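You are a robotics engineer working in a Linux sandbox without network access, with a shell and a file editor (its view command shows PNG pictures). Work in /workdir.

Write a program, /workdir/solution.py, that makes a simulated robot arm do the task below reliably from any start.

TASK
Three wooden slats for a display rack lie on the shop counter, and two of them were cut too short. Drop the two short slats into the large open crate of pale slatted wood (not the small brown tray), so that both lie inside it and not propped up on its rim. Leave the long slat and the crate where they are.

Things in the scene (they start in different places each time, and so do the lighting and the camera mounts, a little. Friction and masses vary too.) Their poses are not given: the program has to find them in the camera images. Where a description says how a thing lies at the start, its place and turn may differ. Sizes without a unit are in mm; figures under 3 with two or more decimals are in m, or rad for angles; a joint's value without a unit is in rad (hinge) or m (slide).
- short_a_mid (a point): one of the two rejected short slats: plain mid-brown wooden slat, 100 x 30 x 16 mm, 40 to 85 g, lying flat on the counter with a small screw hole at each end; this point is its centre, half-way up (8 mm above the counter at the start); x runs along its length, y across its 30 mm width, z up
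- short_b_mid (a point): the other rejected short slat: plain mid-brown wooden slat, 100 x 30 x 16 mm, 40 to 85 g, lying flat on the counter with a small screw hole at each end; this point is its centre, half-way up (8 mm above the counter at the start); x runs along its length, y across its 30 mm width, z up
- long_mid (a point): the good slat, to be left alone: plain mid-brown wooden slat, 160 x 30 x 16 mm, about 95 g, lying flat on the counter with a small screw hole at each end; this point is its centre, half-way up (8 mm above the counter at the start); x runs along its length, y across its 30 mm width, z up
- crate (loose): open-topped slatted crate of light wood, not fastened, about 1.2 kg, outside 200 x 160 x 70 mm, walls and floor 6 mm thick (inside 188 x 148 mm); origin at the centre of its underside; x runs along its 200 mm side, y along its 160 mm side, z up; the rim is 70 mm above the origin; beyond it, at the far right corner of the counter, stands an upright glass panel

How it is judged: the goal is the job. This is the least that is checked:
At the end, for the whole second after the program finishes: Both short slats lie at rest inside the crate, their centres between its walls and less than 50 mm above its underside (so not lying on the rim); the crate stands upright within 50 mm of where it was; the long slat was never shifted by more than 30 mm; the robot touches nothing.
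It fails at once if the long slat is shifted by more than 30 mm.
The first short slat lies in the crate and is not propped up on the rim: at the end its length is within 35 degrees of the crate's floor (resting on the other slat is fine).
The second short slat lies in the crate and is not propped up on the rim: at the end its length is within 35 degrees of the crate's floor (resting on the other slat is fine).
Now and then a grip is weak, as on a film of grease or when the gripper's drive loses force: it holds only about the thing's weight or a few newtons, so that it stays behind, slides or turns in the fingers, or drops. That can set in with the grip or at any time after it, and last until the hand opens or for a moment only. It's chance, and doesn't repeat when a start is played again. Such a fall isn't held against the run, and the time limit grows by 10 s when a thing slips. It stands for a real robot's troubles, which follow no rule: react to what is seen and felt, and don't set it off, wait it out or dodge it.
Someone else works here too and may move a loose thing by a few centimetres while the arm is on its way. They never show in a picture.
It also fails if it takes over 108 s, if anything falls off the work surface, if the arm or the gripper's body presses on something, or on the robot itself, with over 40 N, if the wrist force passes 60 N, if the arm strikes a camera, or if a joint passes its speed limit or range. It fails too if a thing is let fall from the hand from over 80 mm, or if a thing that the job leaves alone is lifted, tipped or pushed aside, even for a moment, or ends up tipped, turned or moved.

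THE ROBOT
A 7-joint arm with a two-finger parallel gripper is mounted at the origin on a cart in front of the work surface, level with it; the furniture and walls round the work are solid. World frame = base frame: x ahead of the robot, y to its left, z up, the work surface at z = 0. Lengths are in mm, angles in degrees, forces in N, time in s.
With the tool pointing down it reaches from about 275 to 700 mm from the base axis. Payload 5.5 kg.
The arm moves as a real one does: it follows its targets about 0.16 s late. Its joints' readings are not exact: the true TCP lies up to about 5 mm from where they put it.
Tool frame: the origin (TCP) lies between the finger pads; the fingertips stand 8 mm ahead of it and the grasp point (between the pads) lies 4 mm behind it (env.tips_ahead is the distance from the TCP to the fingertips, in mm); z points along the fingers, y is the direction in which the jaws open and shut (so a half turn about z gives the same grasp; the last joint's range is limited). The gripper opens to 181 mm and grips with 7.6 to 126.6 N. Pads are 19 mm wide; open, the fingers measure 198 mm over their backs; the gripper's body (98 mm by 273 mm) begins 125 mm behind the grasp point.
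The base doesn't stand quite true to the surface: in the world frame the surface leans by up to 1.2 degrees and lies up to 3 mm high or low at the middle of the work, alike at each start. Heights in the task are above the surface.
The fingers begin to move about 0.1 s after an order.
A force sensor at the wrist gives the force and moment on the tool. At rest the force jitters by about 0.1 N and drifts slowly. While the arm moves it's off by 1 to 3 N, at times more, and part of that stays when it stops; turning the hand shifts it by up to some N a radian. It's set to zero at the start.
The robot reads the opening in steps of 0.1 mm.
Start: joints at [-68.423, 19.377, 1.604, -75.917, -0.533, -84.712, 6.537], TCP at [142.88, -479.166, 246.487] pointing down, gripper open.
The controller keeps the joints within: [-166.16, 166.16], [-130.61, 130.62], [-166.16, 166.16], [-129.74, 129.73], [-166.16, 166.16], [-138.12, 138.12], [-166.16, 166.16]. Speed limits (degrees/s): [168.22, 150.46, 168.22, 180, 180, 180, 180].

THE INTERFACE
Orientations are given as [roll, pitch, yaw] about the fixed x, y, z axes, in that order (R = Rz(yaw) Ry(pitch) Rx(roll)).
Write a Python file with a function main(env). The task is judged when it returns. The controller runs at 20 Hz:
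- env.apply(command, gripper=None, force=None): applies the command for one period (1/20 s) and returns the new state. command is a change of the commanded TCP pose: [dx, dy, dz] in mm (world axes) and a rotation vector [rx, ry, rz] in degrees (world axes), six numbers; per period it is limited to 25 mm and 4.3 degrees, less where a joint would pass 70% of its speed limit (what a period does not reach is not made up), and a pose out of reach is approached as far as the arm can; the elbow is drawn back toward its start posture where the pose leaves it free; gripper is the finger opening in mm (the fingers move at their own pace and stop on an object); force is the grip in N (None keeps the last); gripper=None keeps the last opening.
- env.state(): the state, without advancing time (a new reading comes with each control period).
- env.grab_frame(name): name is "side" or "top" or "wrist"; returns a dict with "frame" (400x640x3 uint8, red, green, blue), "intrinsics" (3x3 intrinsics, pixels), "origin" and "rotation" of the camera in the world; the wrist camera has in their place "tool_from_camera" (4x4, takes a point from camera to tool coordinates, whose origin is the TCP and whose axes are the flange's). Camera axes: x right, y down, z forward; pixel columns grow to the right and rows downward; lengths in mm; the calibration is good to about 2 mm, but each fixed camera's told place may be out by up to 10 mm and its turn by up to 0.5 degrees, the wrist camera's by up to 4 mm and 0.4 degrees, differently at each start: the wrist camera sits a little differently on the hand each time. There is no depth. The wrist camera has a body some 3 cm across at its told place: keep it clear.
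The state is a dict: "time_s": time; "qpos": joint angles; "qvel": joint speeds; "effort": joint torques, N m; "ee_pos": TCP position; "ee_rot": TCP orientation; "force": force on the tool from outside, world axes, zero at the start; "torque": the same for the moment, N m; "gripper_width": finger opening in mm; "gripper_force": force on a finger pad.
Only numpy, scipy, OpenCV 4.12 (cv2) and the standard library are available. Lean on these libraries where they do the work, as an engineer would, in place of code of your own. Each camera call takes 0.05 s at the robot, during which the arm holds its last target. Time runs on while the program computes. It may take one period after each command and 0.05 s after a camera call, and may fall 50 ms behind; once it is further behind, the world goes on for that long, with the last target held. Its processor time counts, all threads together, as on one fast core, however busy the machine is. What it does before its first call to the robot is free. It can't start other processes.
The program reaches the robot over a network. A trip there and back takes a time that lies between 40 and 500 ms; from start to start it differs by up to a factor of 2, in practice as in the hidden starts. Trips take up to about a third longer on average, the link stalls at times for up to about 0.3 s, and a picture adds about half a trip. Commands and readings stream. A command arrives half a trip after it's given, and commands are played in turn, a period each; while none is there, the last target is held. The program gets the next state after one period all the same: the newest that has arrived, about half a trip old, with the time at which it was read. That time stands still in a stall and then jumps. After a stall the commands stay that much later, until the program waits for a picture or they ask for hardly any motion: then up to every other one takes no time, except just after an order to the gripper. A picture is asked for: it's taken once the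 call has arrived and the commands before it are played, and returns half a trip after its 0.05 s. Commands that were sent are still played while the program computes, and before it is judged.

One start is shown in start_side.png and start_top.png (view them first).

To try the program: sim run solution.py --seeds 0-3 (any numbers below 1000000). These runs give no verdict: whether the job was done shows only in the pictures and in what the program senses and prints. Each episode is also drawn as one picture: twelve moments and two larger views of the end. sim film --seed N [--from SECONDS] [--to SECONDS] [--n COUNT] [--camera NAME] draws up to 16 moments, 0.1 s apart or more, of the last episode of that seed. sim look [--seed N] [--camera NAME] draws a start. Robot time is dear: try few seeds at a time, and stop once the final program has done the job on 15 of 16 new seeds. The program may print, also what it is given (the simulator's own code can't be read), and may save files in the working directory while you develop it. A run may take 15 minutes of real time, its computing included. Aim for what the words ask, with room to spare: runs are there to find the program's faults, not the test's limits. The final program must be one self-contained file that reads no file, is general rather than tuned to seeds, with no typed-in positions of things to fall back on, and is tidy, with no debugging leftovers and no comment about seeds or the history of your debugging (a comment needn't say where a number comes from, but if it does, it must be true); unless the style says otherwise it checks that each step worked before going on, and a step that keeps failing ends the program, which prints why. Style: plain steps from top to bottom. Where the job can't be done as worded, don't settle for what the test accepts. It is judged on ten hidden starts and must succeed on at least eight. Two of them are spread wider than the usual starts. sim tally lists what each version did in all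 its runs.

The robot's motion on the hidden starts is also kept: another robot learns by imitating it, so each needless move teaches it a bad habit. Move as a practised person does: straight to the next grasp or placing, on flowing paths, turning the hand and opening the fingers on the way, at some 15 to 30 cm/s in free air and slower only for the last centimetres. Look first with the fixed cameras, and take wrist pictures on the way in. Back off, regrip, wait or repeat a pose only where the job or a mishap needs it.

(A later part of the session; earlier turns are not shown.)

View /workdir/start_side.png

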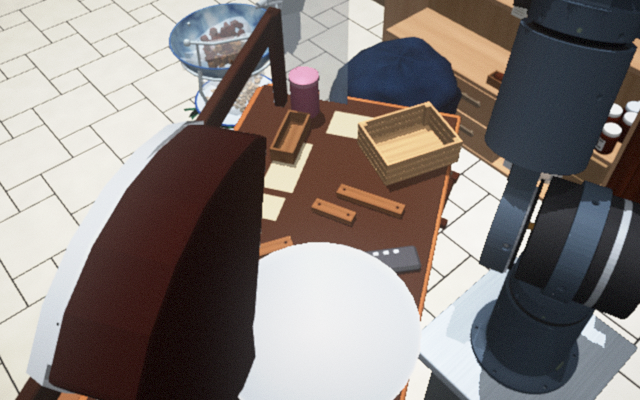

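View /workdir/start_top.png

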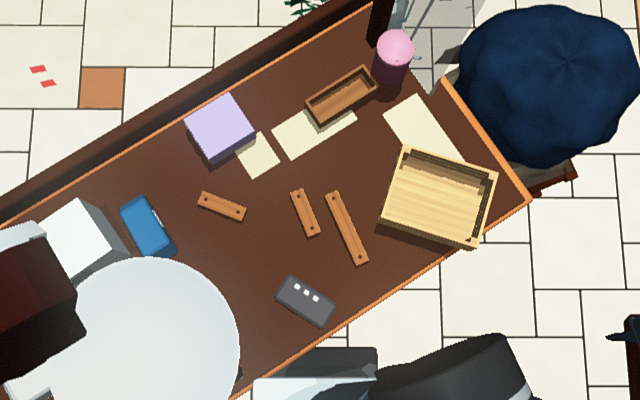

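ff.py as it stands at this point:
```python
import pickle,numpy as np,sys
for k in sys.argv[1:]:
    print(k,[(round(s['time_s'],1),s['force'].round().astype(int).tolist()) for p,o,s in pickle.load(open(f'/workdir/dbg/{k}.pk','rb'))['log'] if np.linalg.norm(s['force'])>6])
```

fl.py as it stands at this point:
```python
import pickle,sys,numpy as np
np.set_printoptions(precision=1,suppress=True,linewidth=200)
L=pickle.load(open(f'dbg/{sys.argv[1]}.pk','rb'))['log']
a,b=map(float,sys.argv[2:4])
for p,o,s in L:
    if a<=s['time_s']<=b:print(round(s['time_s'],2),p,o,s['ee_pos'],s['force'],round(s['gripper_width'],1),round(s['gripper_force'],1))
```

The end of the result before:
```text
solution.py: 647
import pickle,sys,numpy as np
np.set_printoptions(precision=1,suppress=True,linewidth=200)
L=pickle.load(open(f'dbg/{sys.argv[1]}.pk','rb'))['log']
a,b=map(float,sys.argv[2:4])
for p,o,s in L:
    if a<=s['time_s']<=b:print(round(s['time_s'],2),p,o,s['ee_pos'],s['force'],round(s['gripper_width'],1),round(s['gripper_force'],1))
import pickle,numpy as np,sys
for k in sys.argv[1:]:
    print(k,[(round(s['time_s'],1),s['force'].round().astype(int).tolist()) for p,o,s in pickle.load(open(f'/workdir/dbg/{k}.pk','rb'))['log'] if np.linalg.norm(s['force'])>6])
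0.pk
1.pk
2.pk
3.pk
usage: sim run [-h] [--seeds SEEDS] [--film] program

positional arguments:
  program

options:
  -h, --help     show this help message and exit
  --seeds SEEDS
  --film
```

```bash
cd /workdir && sed -i '646,648s/"""Order an opening and wait until `done`, rising `rise` per period; say if it came about."""/"""Order an opening and wait until `done`, rising `rise` per period; say if it came."""/' solution.py && awk 'length>100{print FILENAME": "FNR": "$0}' solution.py; rm dbg/*; cat solution.py hooks.py > dev.py; sim run dev.py --seeds 131; python3 ff.py 0
```

```text
seed 131: ran (23.56 s, 1.15 s of it while the program computed)
  peaks (forces smoothed over 0.04 s; joint_speed as a share of its limit): {'wrist_N': 8.87, 'joint_speed': 0.28}
  printed:
    top (200, 160, 70) [ 505.  -200.6   36.2] y-101 p0 q0.99 | (160, 30, 16) [527.5 138.8   3.4] y-107 p0 q0.98 | (100, 30, 16) [515.9 283.    1.2] y-117 p0 q0.98 | (100, 30, 16) [419.6 112.2   5.1] y-91 p0 q0.98
    t4.6 look cmd [419.6 112.2  92.1 -91.3   0.    0. ] err [-0.5 -2.4  1.  -0.1 -0.2  0. ] w55.9 f0.0
        (100, 30, 16) [423.7 109.7   5.1] y-92 p0 q0.96 | (160, 30, 16) [532.  136.    3.4] y-107 p0 q0.81
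    t9.0 look cmd [ 478.5 -195.6  116.5 -100.6    0.     0. ] err [0.9 2.4 1.6 0.1 0.1 0.1] w29.8 f16.0
        (200, 160, 70) [ 506.1 -197.1   36.2] y-101 p0 q0.97
    t13.7 look cmd [ 509.7  239.3   88.2 -116.7   28.    -9. ] err [ 0.3  0.2  1.   0.1 -0.   0. ] w46.0 f0.0
        (100, 30, 16) [516.6 284.2   1.1] y-118 p0 q0.94 | (160, 30, 16) [527.  139.    3.4] y-108 p0 q0.87
    t18.8 look cmd [ 526.8 -233.3  115.9 -100.6   21.     0. ] err [ 0.4  1.1  2.1  0.1 -0.1  0.1] w29.8 f15.8
        (100, 30, 16) [ 483.6 -188.3   15.3] y-101 p0 q0.86 | (200, 160, 70) [ 505.4 -199.4   36.2] y-101 p0 q0.96
    t22.0 look cmd [ 526.1 -235.6  116.  -100.5   21.     0. ] err [-0.4  0.4 -0.5 -0.  -0.  -0.1] w40.0 f0.0
        (100, 30, 16) [ 531.7 -207.7   15. ] y-103 p0 q0.95 | (100, 30, 16) [ 482.8 -187.4   15.3] y-100 p0 q0.89 | (200, 160, 70) [ 504.9 -198.4   36.2] y-100 p0 q0.95
    Done: both short slats lie in the crate.
    dump 0
seed 131 drawn, picture: /workdir/pics/film_41_131.png
1 run
0 [(6.5, [2, 2, 12])]
```

```bash
cd /workdir && sim run solution.py --seeds 300-303
```

View /workdir/pics/film_41_131.png

```text
seed 300: ran (21.7 s, 1.01 s of it while the program computed)
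  peaks (forces smoothed over 0.04 s; joint_speed as a share of its limit): {'wrist_N': 14.51, 'joint_speed': 0.37}; upsets: ['short_a was moved 15 mm at 3.1 s']
  printed:
    Done: both short slats lie in the crate.
seed 301: ran (22.95 s, 0.8 s of it while the program computed)
  peaks (forces smoothed over 0.04 s; joint_speed as a share of its limit): {'wrist_N': 4.28, 'joint_speed': 0.35}; upsets: ['short_a was moved 23 mm at 3.8 s']
  printed:
    Done: both short slats lie in the crate.
seed 302: ran (24.45 s, 0.8 s of it while the program computed)
  peaks (forces smoothed over 0.04 s; joint_speed as a share of its limit): {'wrist_N': 11.24, 'joint_speed': 0.3}; upsets: ['short_a was moved 35 mm at 3.9 s']
  printed:
    Done: both short slats lie in the crate.
seed 303: ran (22.34 s, 0.82 s of it while the program computed)
  peaks (forces smoothed over 0.04 s; joint_speed as a share of its limit): {'wrist_N': 30.17, 'joint_speed': 0.37}
  printed:
    Done: both short slats lie in the crate.
seed 300 drawn, picture: /workdir/pics/film_45_300.png
seed 301 drawn, picture: /workdir/pics/film_45_301.png
seed 302 drawn, picture: /workdir/pics/film_45_302.png
seed 303 drawn, picture: /workdir/pics/film_45_303.png
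4 run
```

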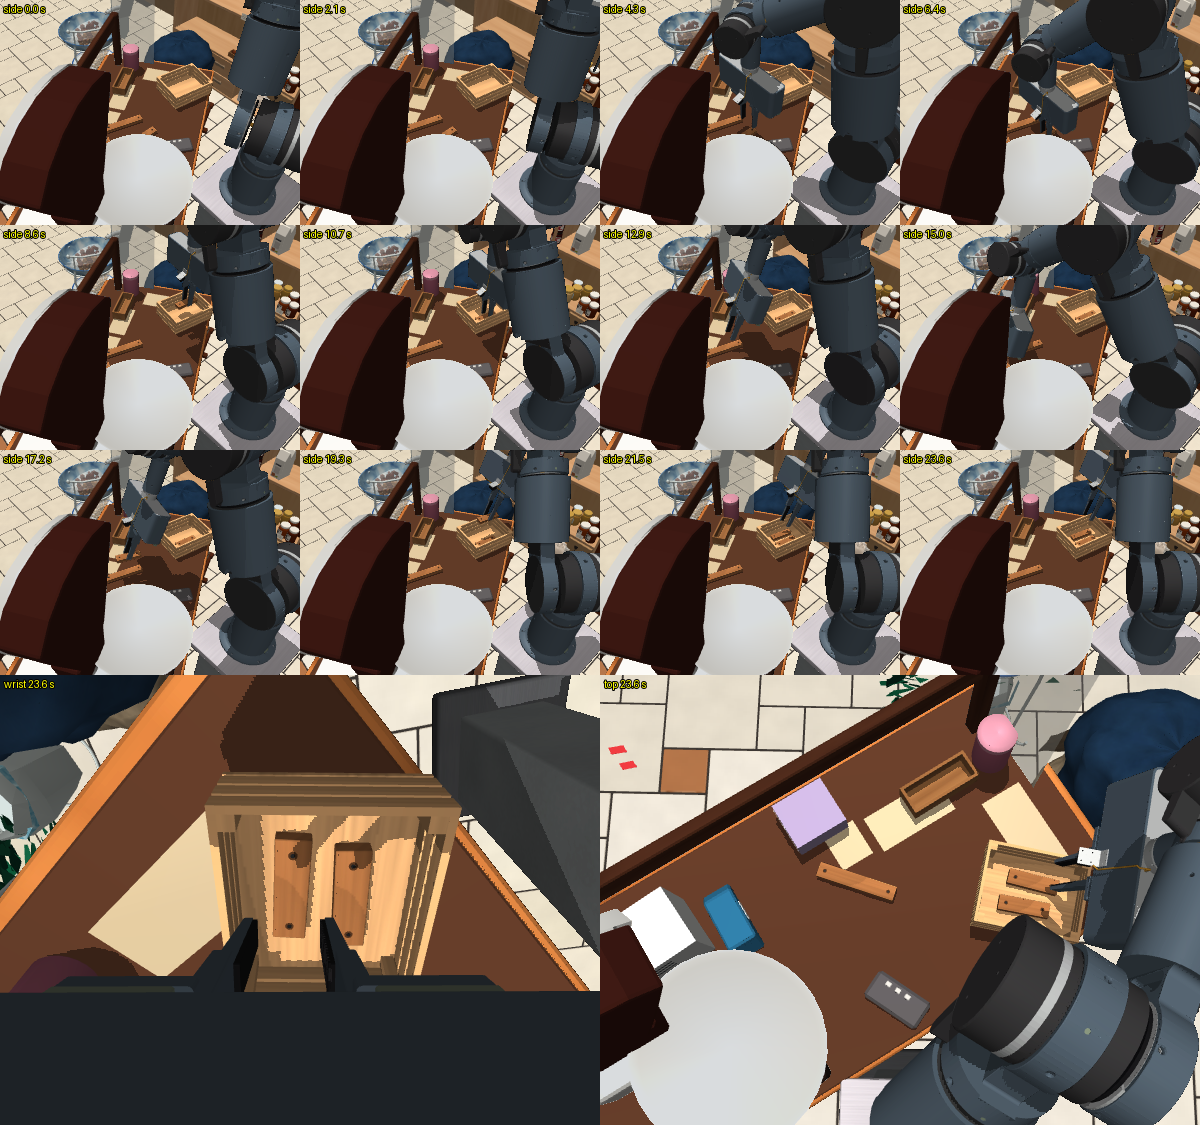

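View /workdir/pics/film_45_303.png

```bash
cd /workdir && cat > ends.py <<'E'
import sys,glob,cv2,numpy as np,os
rows=[]
for s in sys.argv[1:]:
    f=max(glob.glob(f'pics/film_*_{s}.png'),key=os.path.getmtime);im=cv2.imread(f)
    r=np.hstack([cv2.resize(im[:225,:300],(400,300)),cv2.resize(im[450:675,900:],(400,300)),cv2.resize(im[675:],(800,300))]);cv2.putText(r,s,(10,290),0,1,(0,0,255),2);rows.append(r)
cv2.imwrite('m.png',np.vstack(rows))
E
python3 ends.py 300 301 302 303
```

View /workdir/m.png

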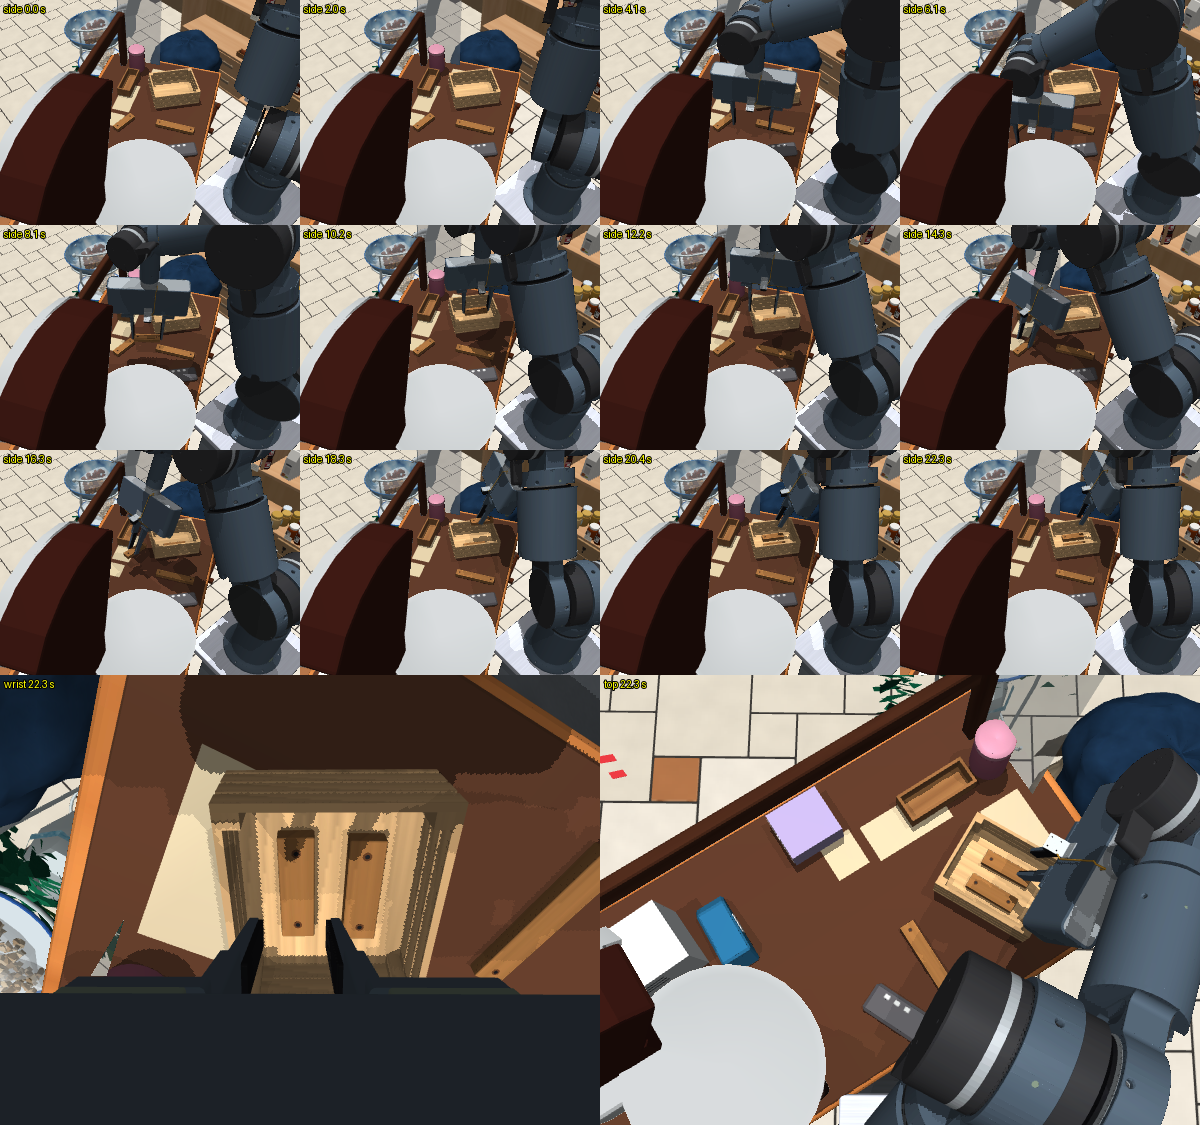

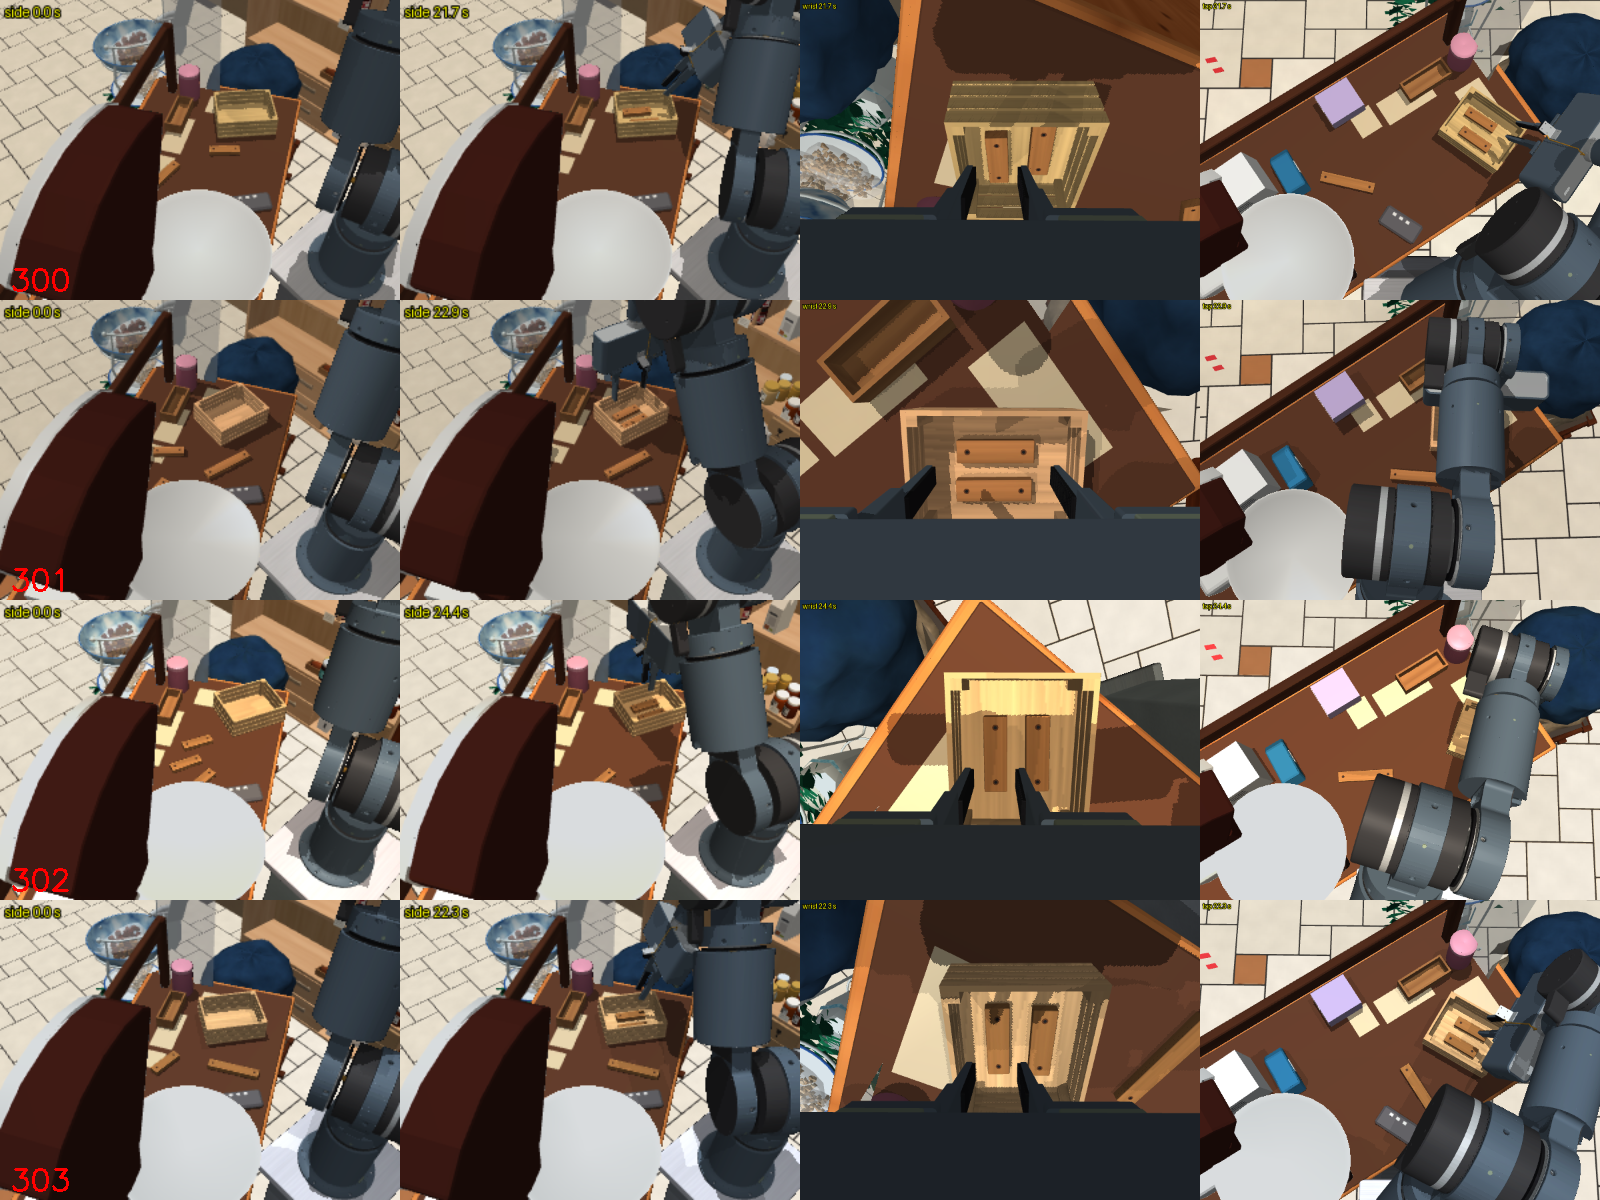

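```bash
cd /workdir && rm dbg/*; sim run dev.py --seeds 303; python3 ff.py 0
```

```text
seed 303: ran (22.66 s, 0.98 s of it while the program computed)
  peaks (forces smoothed over 0.04 s; joint_speed as a share of its limit): {'wrist_N': 25.32, 'joint_speed': 0.37}
  printed:
    top (200, 160, 70) [ 564.6 -142.4   34.5] y-120 p0 q0.99 | (160, 30, 16) [411.1  -7.8   7.2] y-148 p0 q0.98 | (100, 30, 16) [441.  181.7   3.7] y-138 p0 q0.98 | (100, 30, 16) [568.7 136.6   2.9] y-83 p0 q0.98
    t4.7 look cmd [441.  181.7  90.7 -47.6  -0.   -0. ] err [ 1.1 -2.6  1.6 -0.2 -0.3  0.1] w126.0 f0.0
        (100, 30, 16) [431.  177.3   3.9] y-138 p0 q0.98 | (100, 30, 16) [558.7 130.7   3.1] y-84 p0 q0.98 | (160, 30, 16) [399.1 -12.3   7.4] y-148 p0 q0.98
    t9.3 look cmd [ 531.8 -123.2  114.6  -30.4    0.     0. ] err [ 0.3  1.5  1.9  0.  -0.2  0.1] w99.9 f16.0
        (200, 160, 70) [ 552.2 -143.2   34.7] y-121 p0 q0.92
    t13.2 look cmd [562.1 100.2  90.1 -83.7  21.    0. ] err [ 0.2  1.2  1.1  0.3 -0.1  0.1] w55.9 f0.0
        (100, 30, 16) [555.8 142.6   3. ] y-85 p0 q0.98 | (160, 30, 16) [397.4  -0.4   7.3] y-148 p0 q0.98
    t17.7 look cmd [ 552.9 -195.1  114.7 -120.5   28.     0. ] err [ 0.3  1.4  1.9  0.   0.1 -0. ] w29.7 f16.0
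        (100, 30, 16) [ 530.  -123.4   13.7] y-122 p0 q0.96 | (200, 160, 70) [ 555.1 -142.8   34.7] y-122 p0 q0.97 | (160, 30, 16) [401.4  -3.4   7.3] y-149 p0 q0.97
    t21.0 look cmd [ 554.9 -194.7  114.6 -121.5   28.     0. ] err [-0.3  0.6 -0.3 -0.  -0.  -0.1] w40.0 f0.0
        (100, 30, 16) [ 528.  -124.3   13.7] y-122 p0 q0.97 | (100, 30, 16) [ 572.  -164.9   19.7] y-121 p-7 q0.98 | (200, 160, 70) [ 553.3 -142.4   34.7] y-121 p0 q0.97 | (160, 30, 16) [398.6  -5.5   7.3] y-149 p0 q0.97
    Done: both short slats lie in the crate.
    dump 0
seed 303 drawn, picture: /workdir/pics/film_46_303.png
1 run
0 [(15.1, [1, -4, 18]), (15.2, [0, -4, 19]), (15.2, [-2, -4, 20]), (15.3, [-4, -4, 21]), (15.3, [-3, -4, 21]), (15.4, [0, -6, 26]), (15.4, [2, -3, 18]), (15.5, [3, -2, 15]), (15.5, [2, -1, 10])]
```

```bash
cd /workdir && python3 fl.py 0 14.3 15.9; python3 fl.py 0 6 7.2
```

```text
14.33 [555.9 141.9  11.9 -84.7  28.    0. ] 56 [556.3 125.5  37.1] [ 0.1  0.5 -0.6] 55.9 0.0
14.38 [555.8 142.4  11.  -84.7  28.    0. ] 56 [556.5 126.9  33.9] [-0.3  0.3 -0.7] 55.9 0.0
14.43 [555.8 142.6  10.6 -84.7  28.    0. ] 56 [556.8 128.7  30.8] [-0.5  0.3 -0.7] 55.9 0.0
14.48 [555.8 142.6  10.6 -84.7  28.    0. ] 56 [557.2 131.2  27.6] [0.3 0.3 0.2] 55.9 0.0
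14.54 [555.8 142.6  10.7 -84.7  28.    0. ] 16 [557.3 133.8  24.4] [0.2 0.1 0.5] 55.9 0.0
14.59 [555.8 142.6  10.9 -84.7  28.    0. ] 16 [557.1 136.   21.5] [-0.2  0.1  0.5] 55.9 0.0
14.63 [555.8 142.6  11.1 -84.7  28.    0. ] 16 [556.8 137.6  19.1] [-0.2  0.3 -0.1] 55.9 0.0
14.69 [555.8 142.6  11.2 -84.7  28.    0. ] 16 [556.3 139.6  16.1] [-0.1  0.2 -0.1] 55.9 0.0
14.74 [555.8 142.6  11.4 -84.7  28.    0. ] 16 [555.9 140.9  14. ] [-0.2 -0.2 -0.2] 55.9 0.0
14.79 [555.8 142.6  11.6 -84.7  28.    0. ] 16 [555.7 141.9  12.6] [-0.1  0.1 -0.3] 55.9 0.0
14.83 [555.8 142.6  11.8 -84.7  28.    0. ] 16 [555.6 142.5  11.9] [-0.3 -0.2 -0.3] 55.9 0.0
14.88 [555.8 142.6  11.9 -84.7  28.    0. ] 16 [555.7 143.1  11.6] [-0.1 -0.  -0. ] 55.9 0.0
14.93 [555.8 142.6  12.1 -84.7  28.    0. ] 16 [555.7 143.7  11.5] [-0.2 -0.2  0.1] 52.5 0.0
14.97 [555.8 142.6  12.3 -84.7  28.    0. ] 16 [555.7 144.4  11.5] [-0.1 -0.1  0.1] 44.1 0.0
15.04 [555.8 142.6  12.4 -84.7  28.    0. ] 16 [555.5 145.4  11.4] [-0.4 -0.1  0.1] 30.6 0.2
15.07 [555.8 142.6  12.6 -84.7  28.    0. ] 16 [555.4 145.8  11.4] [ 0.2 -0.5  4.6] 29.7 16.0
15.14 [555.8 142.6  12.7 -84.7  28.    0. ] 16 [555.3 145.9  11.3] [ 0.9 -4.3 17.7] 29.7 16.1
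15.18 [555.8 142.6  13.1 -84.7  28.    0. ] 16 [555.3 145.9  11.3] [-0.5 -4.1 19.4] 29.7 16.1
15.23 [555.8 142.6  14.2 -84.7  28.    0. ] 16 [555.3 145.9  11.3] [-2.3 -3.9 20.1] 29.7 16.1
15.28 [555.8 142.6  16.  -84.7  28.    0. ] 16 [555.4 145.9  11.3] [-3.6 -3.7 21.1] 29.7 16.1
15.33 [555.8 142.6  18.6 -84.7  28.    0. ] 16 [555.4 145.9  11.3] [-2.9 -3.9 21. ] 29.7 16.1
15.38 [555.8 142.6  21.9 -84.7  28.    0. ] 16 [555.4 146.   11.3] [ 0.5 -5.6 26.4] 29.7 16.1
15.43 [555.8 142.5  25.5 -84.7  28.    0. ] 16 [555.4 145.9  11.3] [ 2.4 -3.  18.4] 29.7 16.1
15.48 [555.9 142.   29.8 -84.7  28.    0. ] 16 [555.4 145.9  11.3] [ 2.7 -2.3 15.5] 29.7 16.0
15.54 [556.  140.7  34.8 -84.7  28.    0. ] 16 [555.3 146.   11.3] [ 2.5 -1.  10.2] 29.7 16.0
15.58 [556.2 138.5  40.8 -84.7  28.    0. ] 16 [555.1 146.   11.4] [1.3 0.1 4.7] 29.7 16.0
15.63 [556.5 135.3  47.8 -84.7  28.    0. ] 16 [554.9 145.9  11.5] [-0.2  0.  -1.2] 29.7 16.0
15.68 [556.8 131.4  55.6 -84.7  28.    0. ] 16 [555.1 145.6  12. ] [-0.4  0.1 -1.5] 29.7 16.0
15.73 [557.2 126.7  63.9 -84.8  28.    0. ] 16 [555.2 144.9  13.8] [ 0.6  0.1 -1.6] 29.7 16.0
15.78 [557.6 120.6  72.3 -85.   28.    0. ] 16 [554.1 144.5  16.6] [ 0.1 -0.1 -1.2] 29.7 16.0
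15.82 [557.9 112.1  80.7 -85.4  28.    0. ] 16 [553.2 144.1  19.4] [-0.3  0.3 -1.4] 29.7 16.0
15.88 [558.2 100.7  89.  -86.3  28.    0. ] 16 [551.7 143.3  23.9] [-0.3  0.2 -1.5] 29.7 16.0
6.03 [431.  177.3   9.1 -48.3   0.    0. ] 86 [430.8 178.3  25.9] [-0.3  0.   0.4] 126.0 0.0
6.06 [431.  177.3   9.3 -48.3   0.    0. ] 86 [430.9 178.2  23.5] [ 0.3  0.3 -0.1] 126.0 0.0
6.12 [431.  177.3   9.4 -48.3   0.    0. ] 86 [431.1 177.8  19.1] [ 0.3 -0.1 -0.1] 126.0 0.0
6.17 [431.  177.3   9.6 -48.3   0.    0. ] 86 [431.2 177.4  16.2] [ 0.   0.3 -0.5] 126.0 0.0
6.22 [431.  177.3   9.8 -48.3   0.    0. ] 86 [431.4 177.   14.1] [-0.1  0.2 -0.3] 126.0 0.0
6.27 [431.  177.3  10.  -48.3   0.    0. ] 86 [431.6 176.4  12.2] [-0.2  0.5 -0.1] 126.0 0.0
6.33 [431.  177.3  10.1 -48.3   0.    0. ] 86 [431.5 175.7  10.7] [0.1 0.2 0.1] 126.0 0.0
6.38 [431.  177.3  10.3 -48.3   0.    0. ] 86 [430.7 175.6   9.7] [ 0.4  0.4 -0.3] 126.0 0.0
6.42 [431.  177.3  10.5 -48.3   0.    0. ] 86 [429.7 175.3   9.2] [0.2 0.2 0.2] 122.4 0.0
6.47 [431.  177.3  10.6 -48.3   0.    0. ] 86 [428.8 175.    8.8] [-0.1  0.3  0.4] 114.1 0.0
6.52 [431.  177.3  10.8 -48.3   0.    0. ] 86 [428.  174.7   8.6] [ 1.4  1.6 -0.1] 105.9 0.1
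6.58 [431.  177.3  11.  -48.3   0.    0. ] 86 [427.5 174.6   8.6] [-1.   0.  -0.6] 99.9 16.0
6.61 [431.  177.3  11.1 -48.3   0.    0. ] 86 [427.8 174.8   8.8] [-0.3  0.  -0.6] 99.9 16.0
6.67 [431.  177.3  11.5 -48.3   0.    0. ] 86 [429.  175.6   9.4] [ 0.2  0.3 -0.4] 99.9 16.0
6.72 [431.  177.3  12.5 -48.3   0.    0. ] 86 [430.  176.2   9.8] [ 0.2  0.3 -0.1] 99.9 16.0
6.77 [431.  177.3  14.4 -48.3   0.    0. ] 86 [430.8 176.7  10.2] [ 0.2  0.4 -0.2] 99.9 16.0
6.81 [431.  177.3  17.  -48.3   0.    0. ] 86 [431.2 177.   10.4] [ 0.2  0.  -0.3] 99.9 16.0
6.88 [431.  177.3  20.2 -48.3   0.    0. ] 86 [431.7 177.4  10.6] [-0.   0.1 -0.3] 99.9 16.0
6.92 [431.  177.3  23.9 -48.3   0.    0. ] 86 [431.9 177.5  10.8] [ 0.6  0.4 -0.3] 99.9 16.0
6.97 [431.  177.3  28.3 -48.3   0.    0. ] 86 [431.7 177.4  11. ] [-0.1  0.2 -0.3] 99.9 16.0
7.02 [431.  177.3  33.7 -48.3   0.    0. ] 86 [431.5 177.3  11.2] [ 0.   0.1 -0.3] 99.9 16.0
7.08 [431.  177.3  40.4 -48.3   0.    0. ] 86 [431.3 177.2  11.6] [ 0.3 -0.1 -0.5] 99.9 16.0
7.12 [431.  177.3  48.4 -48.3   0.    0. ] 86 [431.1 177.1  12. ] [ 0.  -0.1 -0.4] 99.9 16.0
7.17 [431.1 177.   57.5 -48.3   0.    0. ] 86 [430.6 176.8  12.8] [ 0.1  0.2 -0.2] 99.9 16.0
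```

```bash
cd /workdir && sim run solution.py --seeds 304-307 && python3 ends.py 304 305 306 307
```

View /workdir/m.png

```text
seed 304: ran (22.13 s, 0.8 s of it while the program computed)
  peaks (forces smoothed over 0.04 s; joint_speed as a share of its limit): {'wrist_N': 11.28, 'joint_speed': 0.32}
  printed:
    Done: both short slats lie in the crate.
seed 305: ran (24.82 s, 1.56 s of it while the program computed)
  peaks (forces smoothed over 0.04 s; joint_speed as a share of its limit): {'wrist_N': 12.41, 'joint_speed': 0.53}; upsets: ['short_a was moved 32 mm at 3.4 s']
  printed:
    Done: both short slats lie in the crate.
seed 306: ran (21.52 s, 0.92 s of it while the program computed)
  peaks (forces smoothed over 0.04 s; joint_speed as a share of its limit): {'wrist_N': 11.68, 'joint_speed': 0.37}; upsets: ['short_a was moved 31 mm at 3.3 s']
  printed:
    Done: both short slats lie in the crate.
seed 307: ran (24.23 s, 0.82 s of it while the program computed)
  peaks (forces smoothed over 0.04 s; joint_speed as a share of its limit): {'wrist_N': 12.51, 'joint_speed': 0.26}
  printed:
    Done: both short slats lie in the crate.
seed 304 drawn, picture: /workdir/pics/film_50_304.png
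seed 305 drawn, picture: /workdir/pics/film_50_305.png
seed 306 drawn, picture: /workdir/pics/film_50_306.png
seed 307 drawn, picture: /workdir/pics/film_50_307.png
4 run
```

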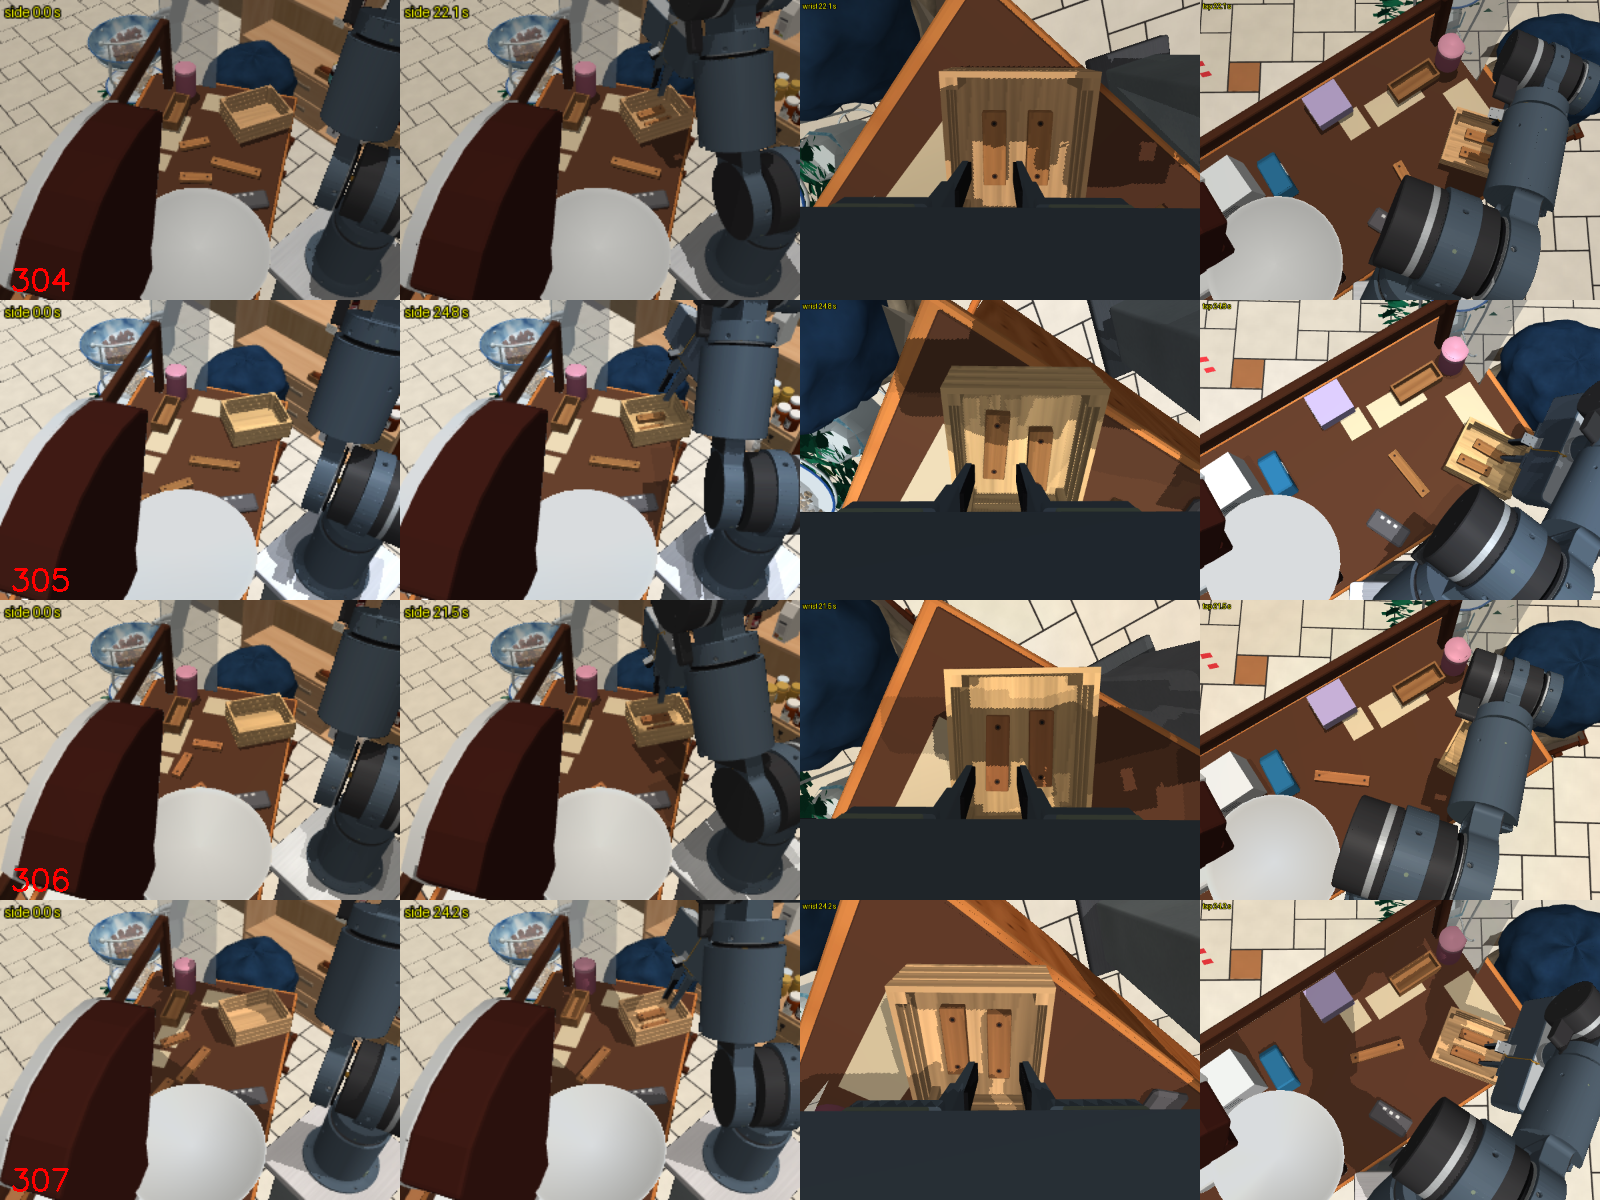

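```bash
cd /workdir && sim run solution.py --seeds 308-311 && python3 ends.py 308 309 310 311
```

View /workdir/m.png

```text
seed 308: ran (22.27 s, 0.79 s of it while the program computed)
  peaks (forces smoothed over 0.04 s; joint_speed as a share of its limit): {'wrist_N': 14.81, 'joint_speed': 0.28}; upsets: ['short_a was moved 21 mm at 3.0 s']
  printed:
    Done: both short slats lie in the crate.
seed 309: ran (65.88 s, 5.6 s of it while the program computed)
  peaks (forces smoothed over 0.04 s; joint_speed as a share of its limit): {'wrist_N': 10.43, 'joint_speed': 0.28}
  printed:
    14.8 s: there is no longer room to grip the slat; looking again
    23.6 s: there is no longer room to grip the slat; looking again
    32.5 s: there is no longer room to grip the slat; looking again
    41.7 s: there is no longer room to grip the slat; looking again
    50.7 s: there is no longer room to grip the slat; looking again
    59.7 s: there is no longer room to grip the slat; looking again
    Stopped: a slat is still not lying in the crate after repeated tries.
seed 310: ran (26.27 s, 1.69 s of it while the program computed)
  peaks (forces smoothed over 0.04 s; joint_speed as a share of its limit): {'wrist_N': 11.21, 'joint_speed': 0.3}
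  printed:
    6.8 s: the slat slipped out of the fingers; looking again
    Done: both short slats lie in the crate.
seed 311: ran (22.96 s, 0.75 s of it while the program computed)
  peaks (forces smoothed over 0.04 s; joint_speed as a share of its limit): {'wrist_N': 12.46, 'joint_speed': 0.35}
  printed:
    Done: both short slats lie in the crate.
seed 308 drawn, picture: /workdir/pics/film_54_308.png
seed 309 drawn, picture: /workdir/pics/film_54_309.png
seed 310 drawn, picture: /workdir/pics/film_54_310.png
seed 311 drawn, picture: /workdir/pics/film_54_311.png
4 run
```

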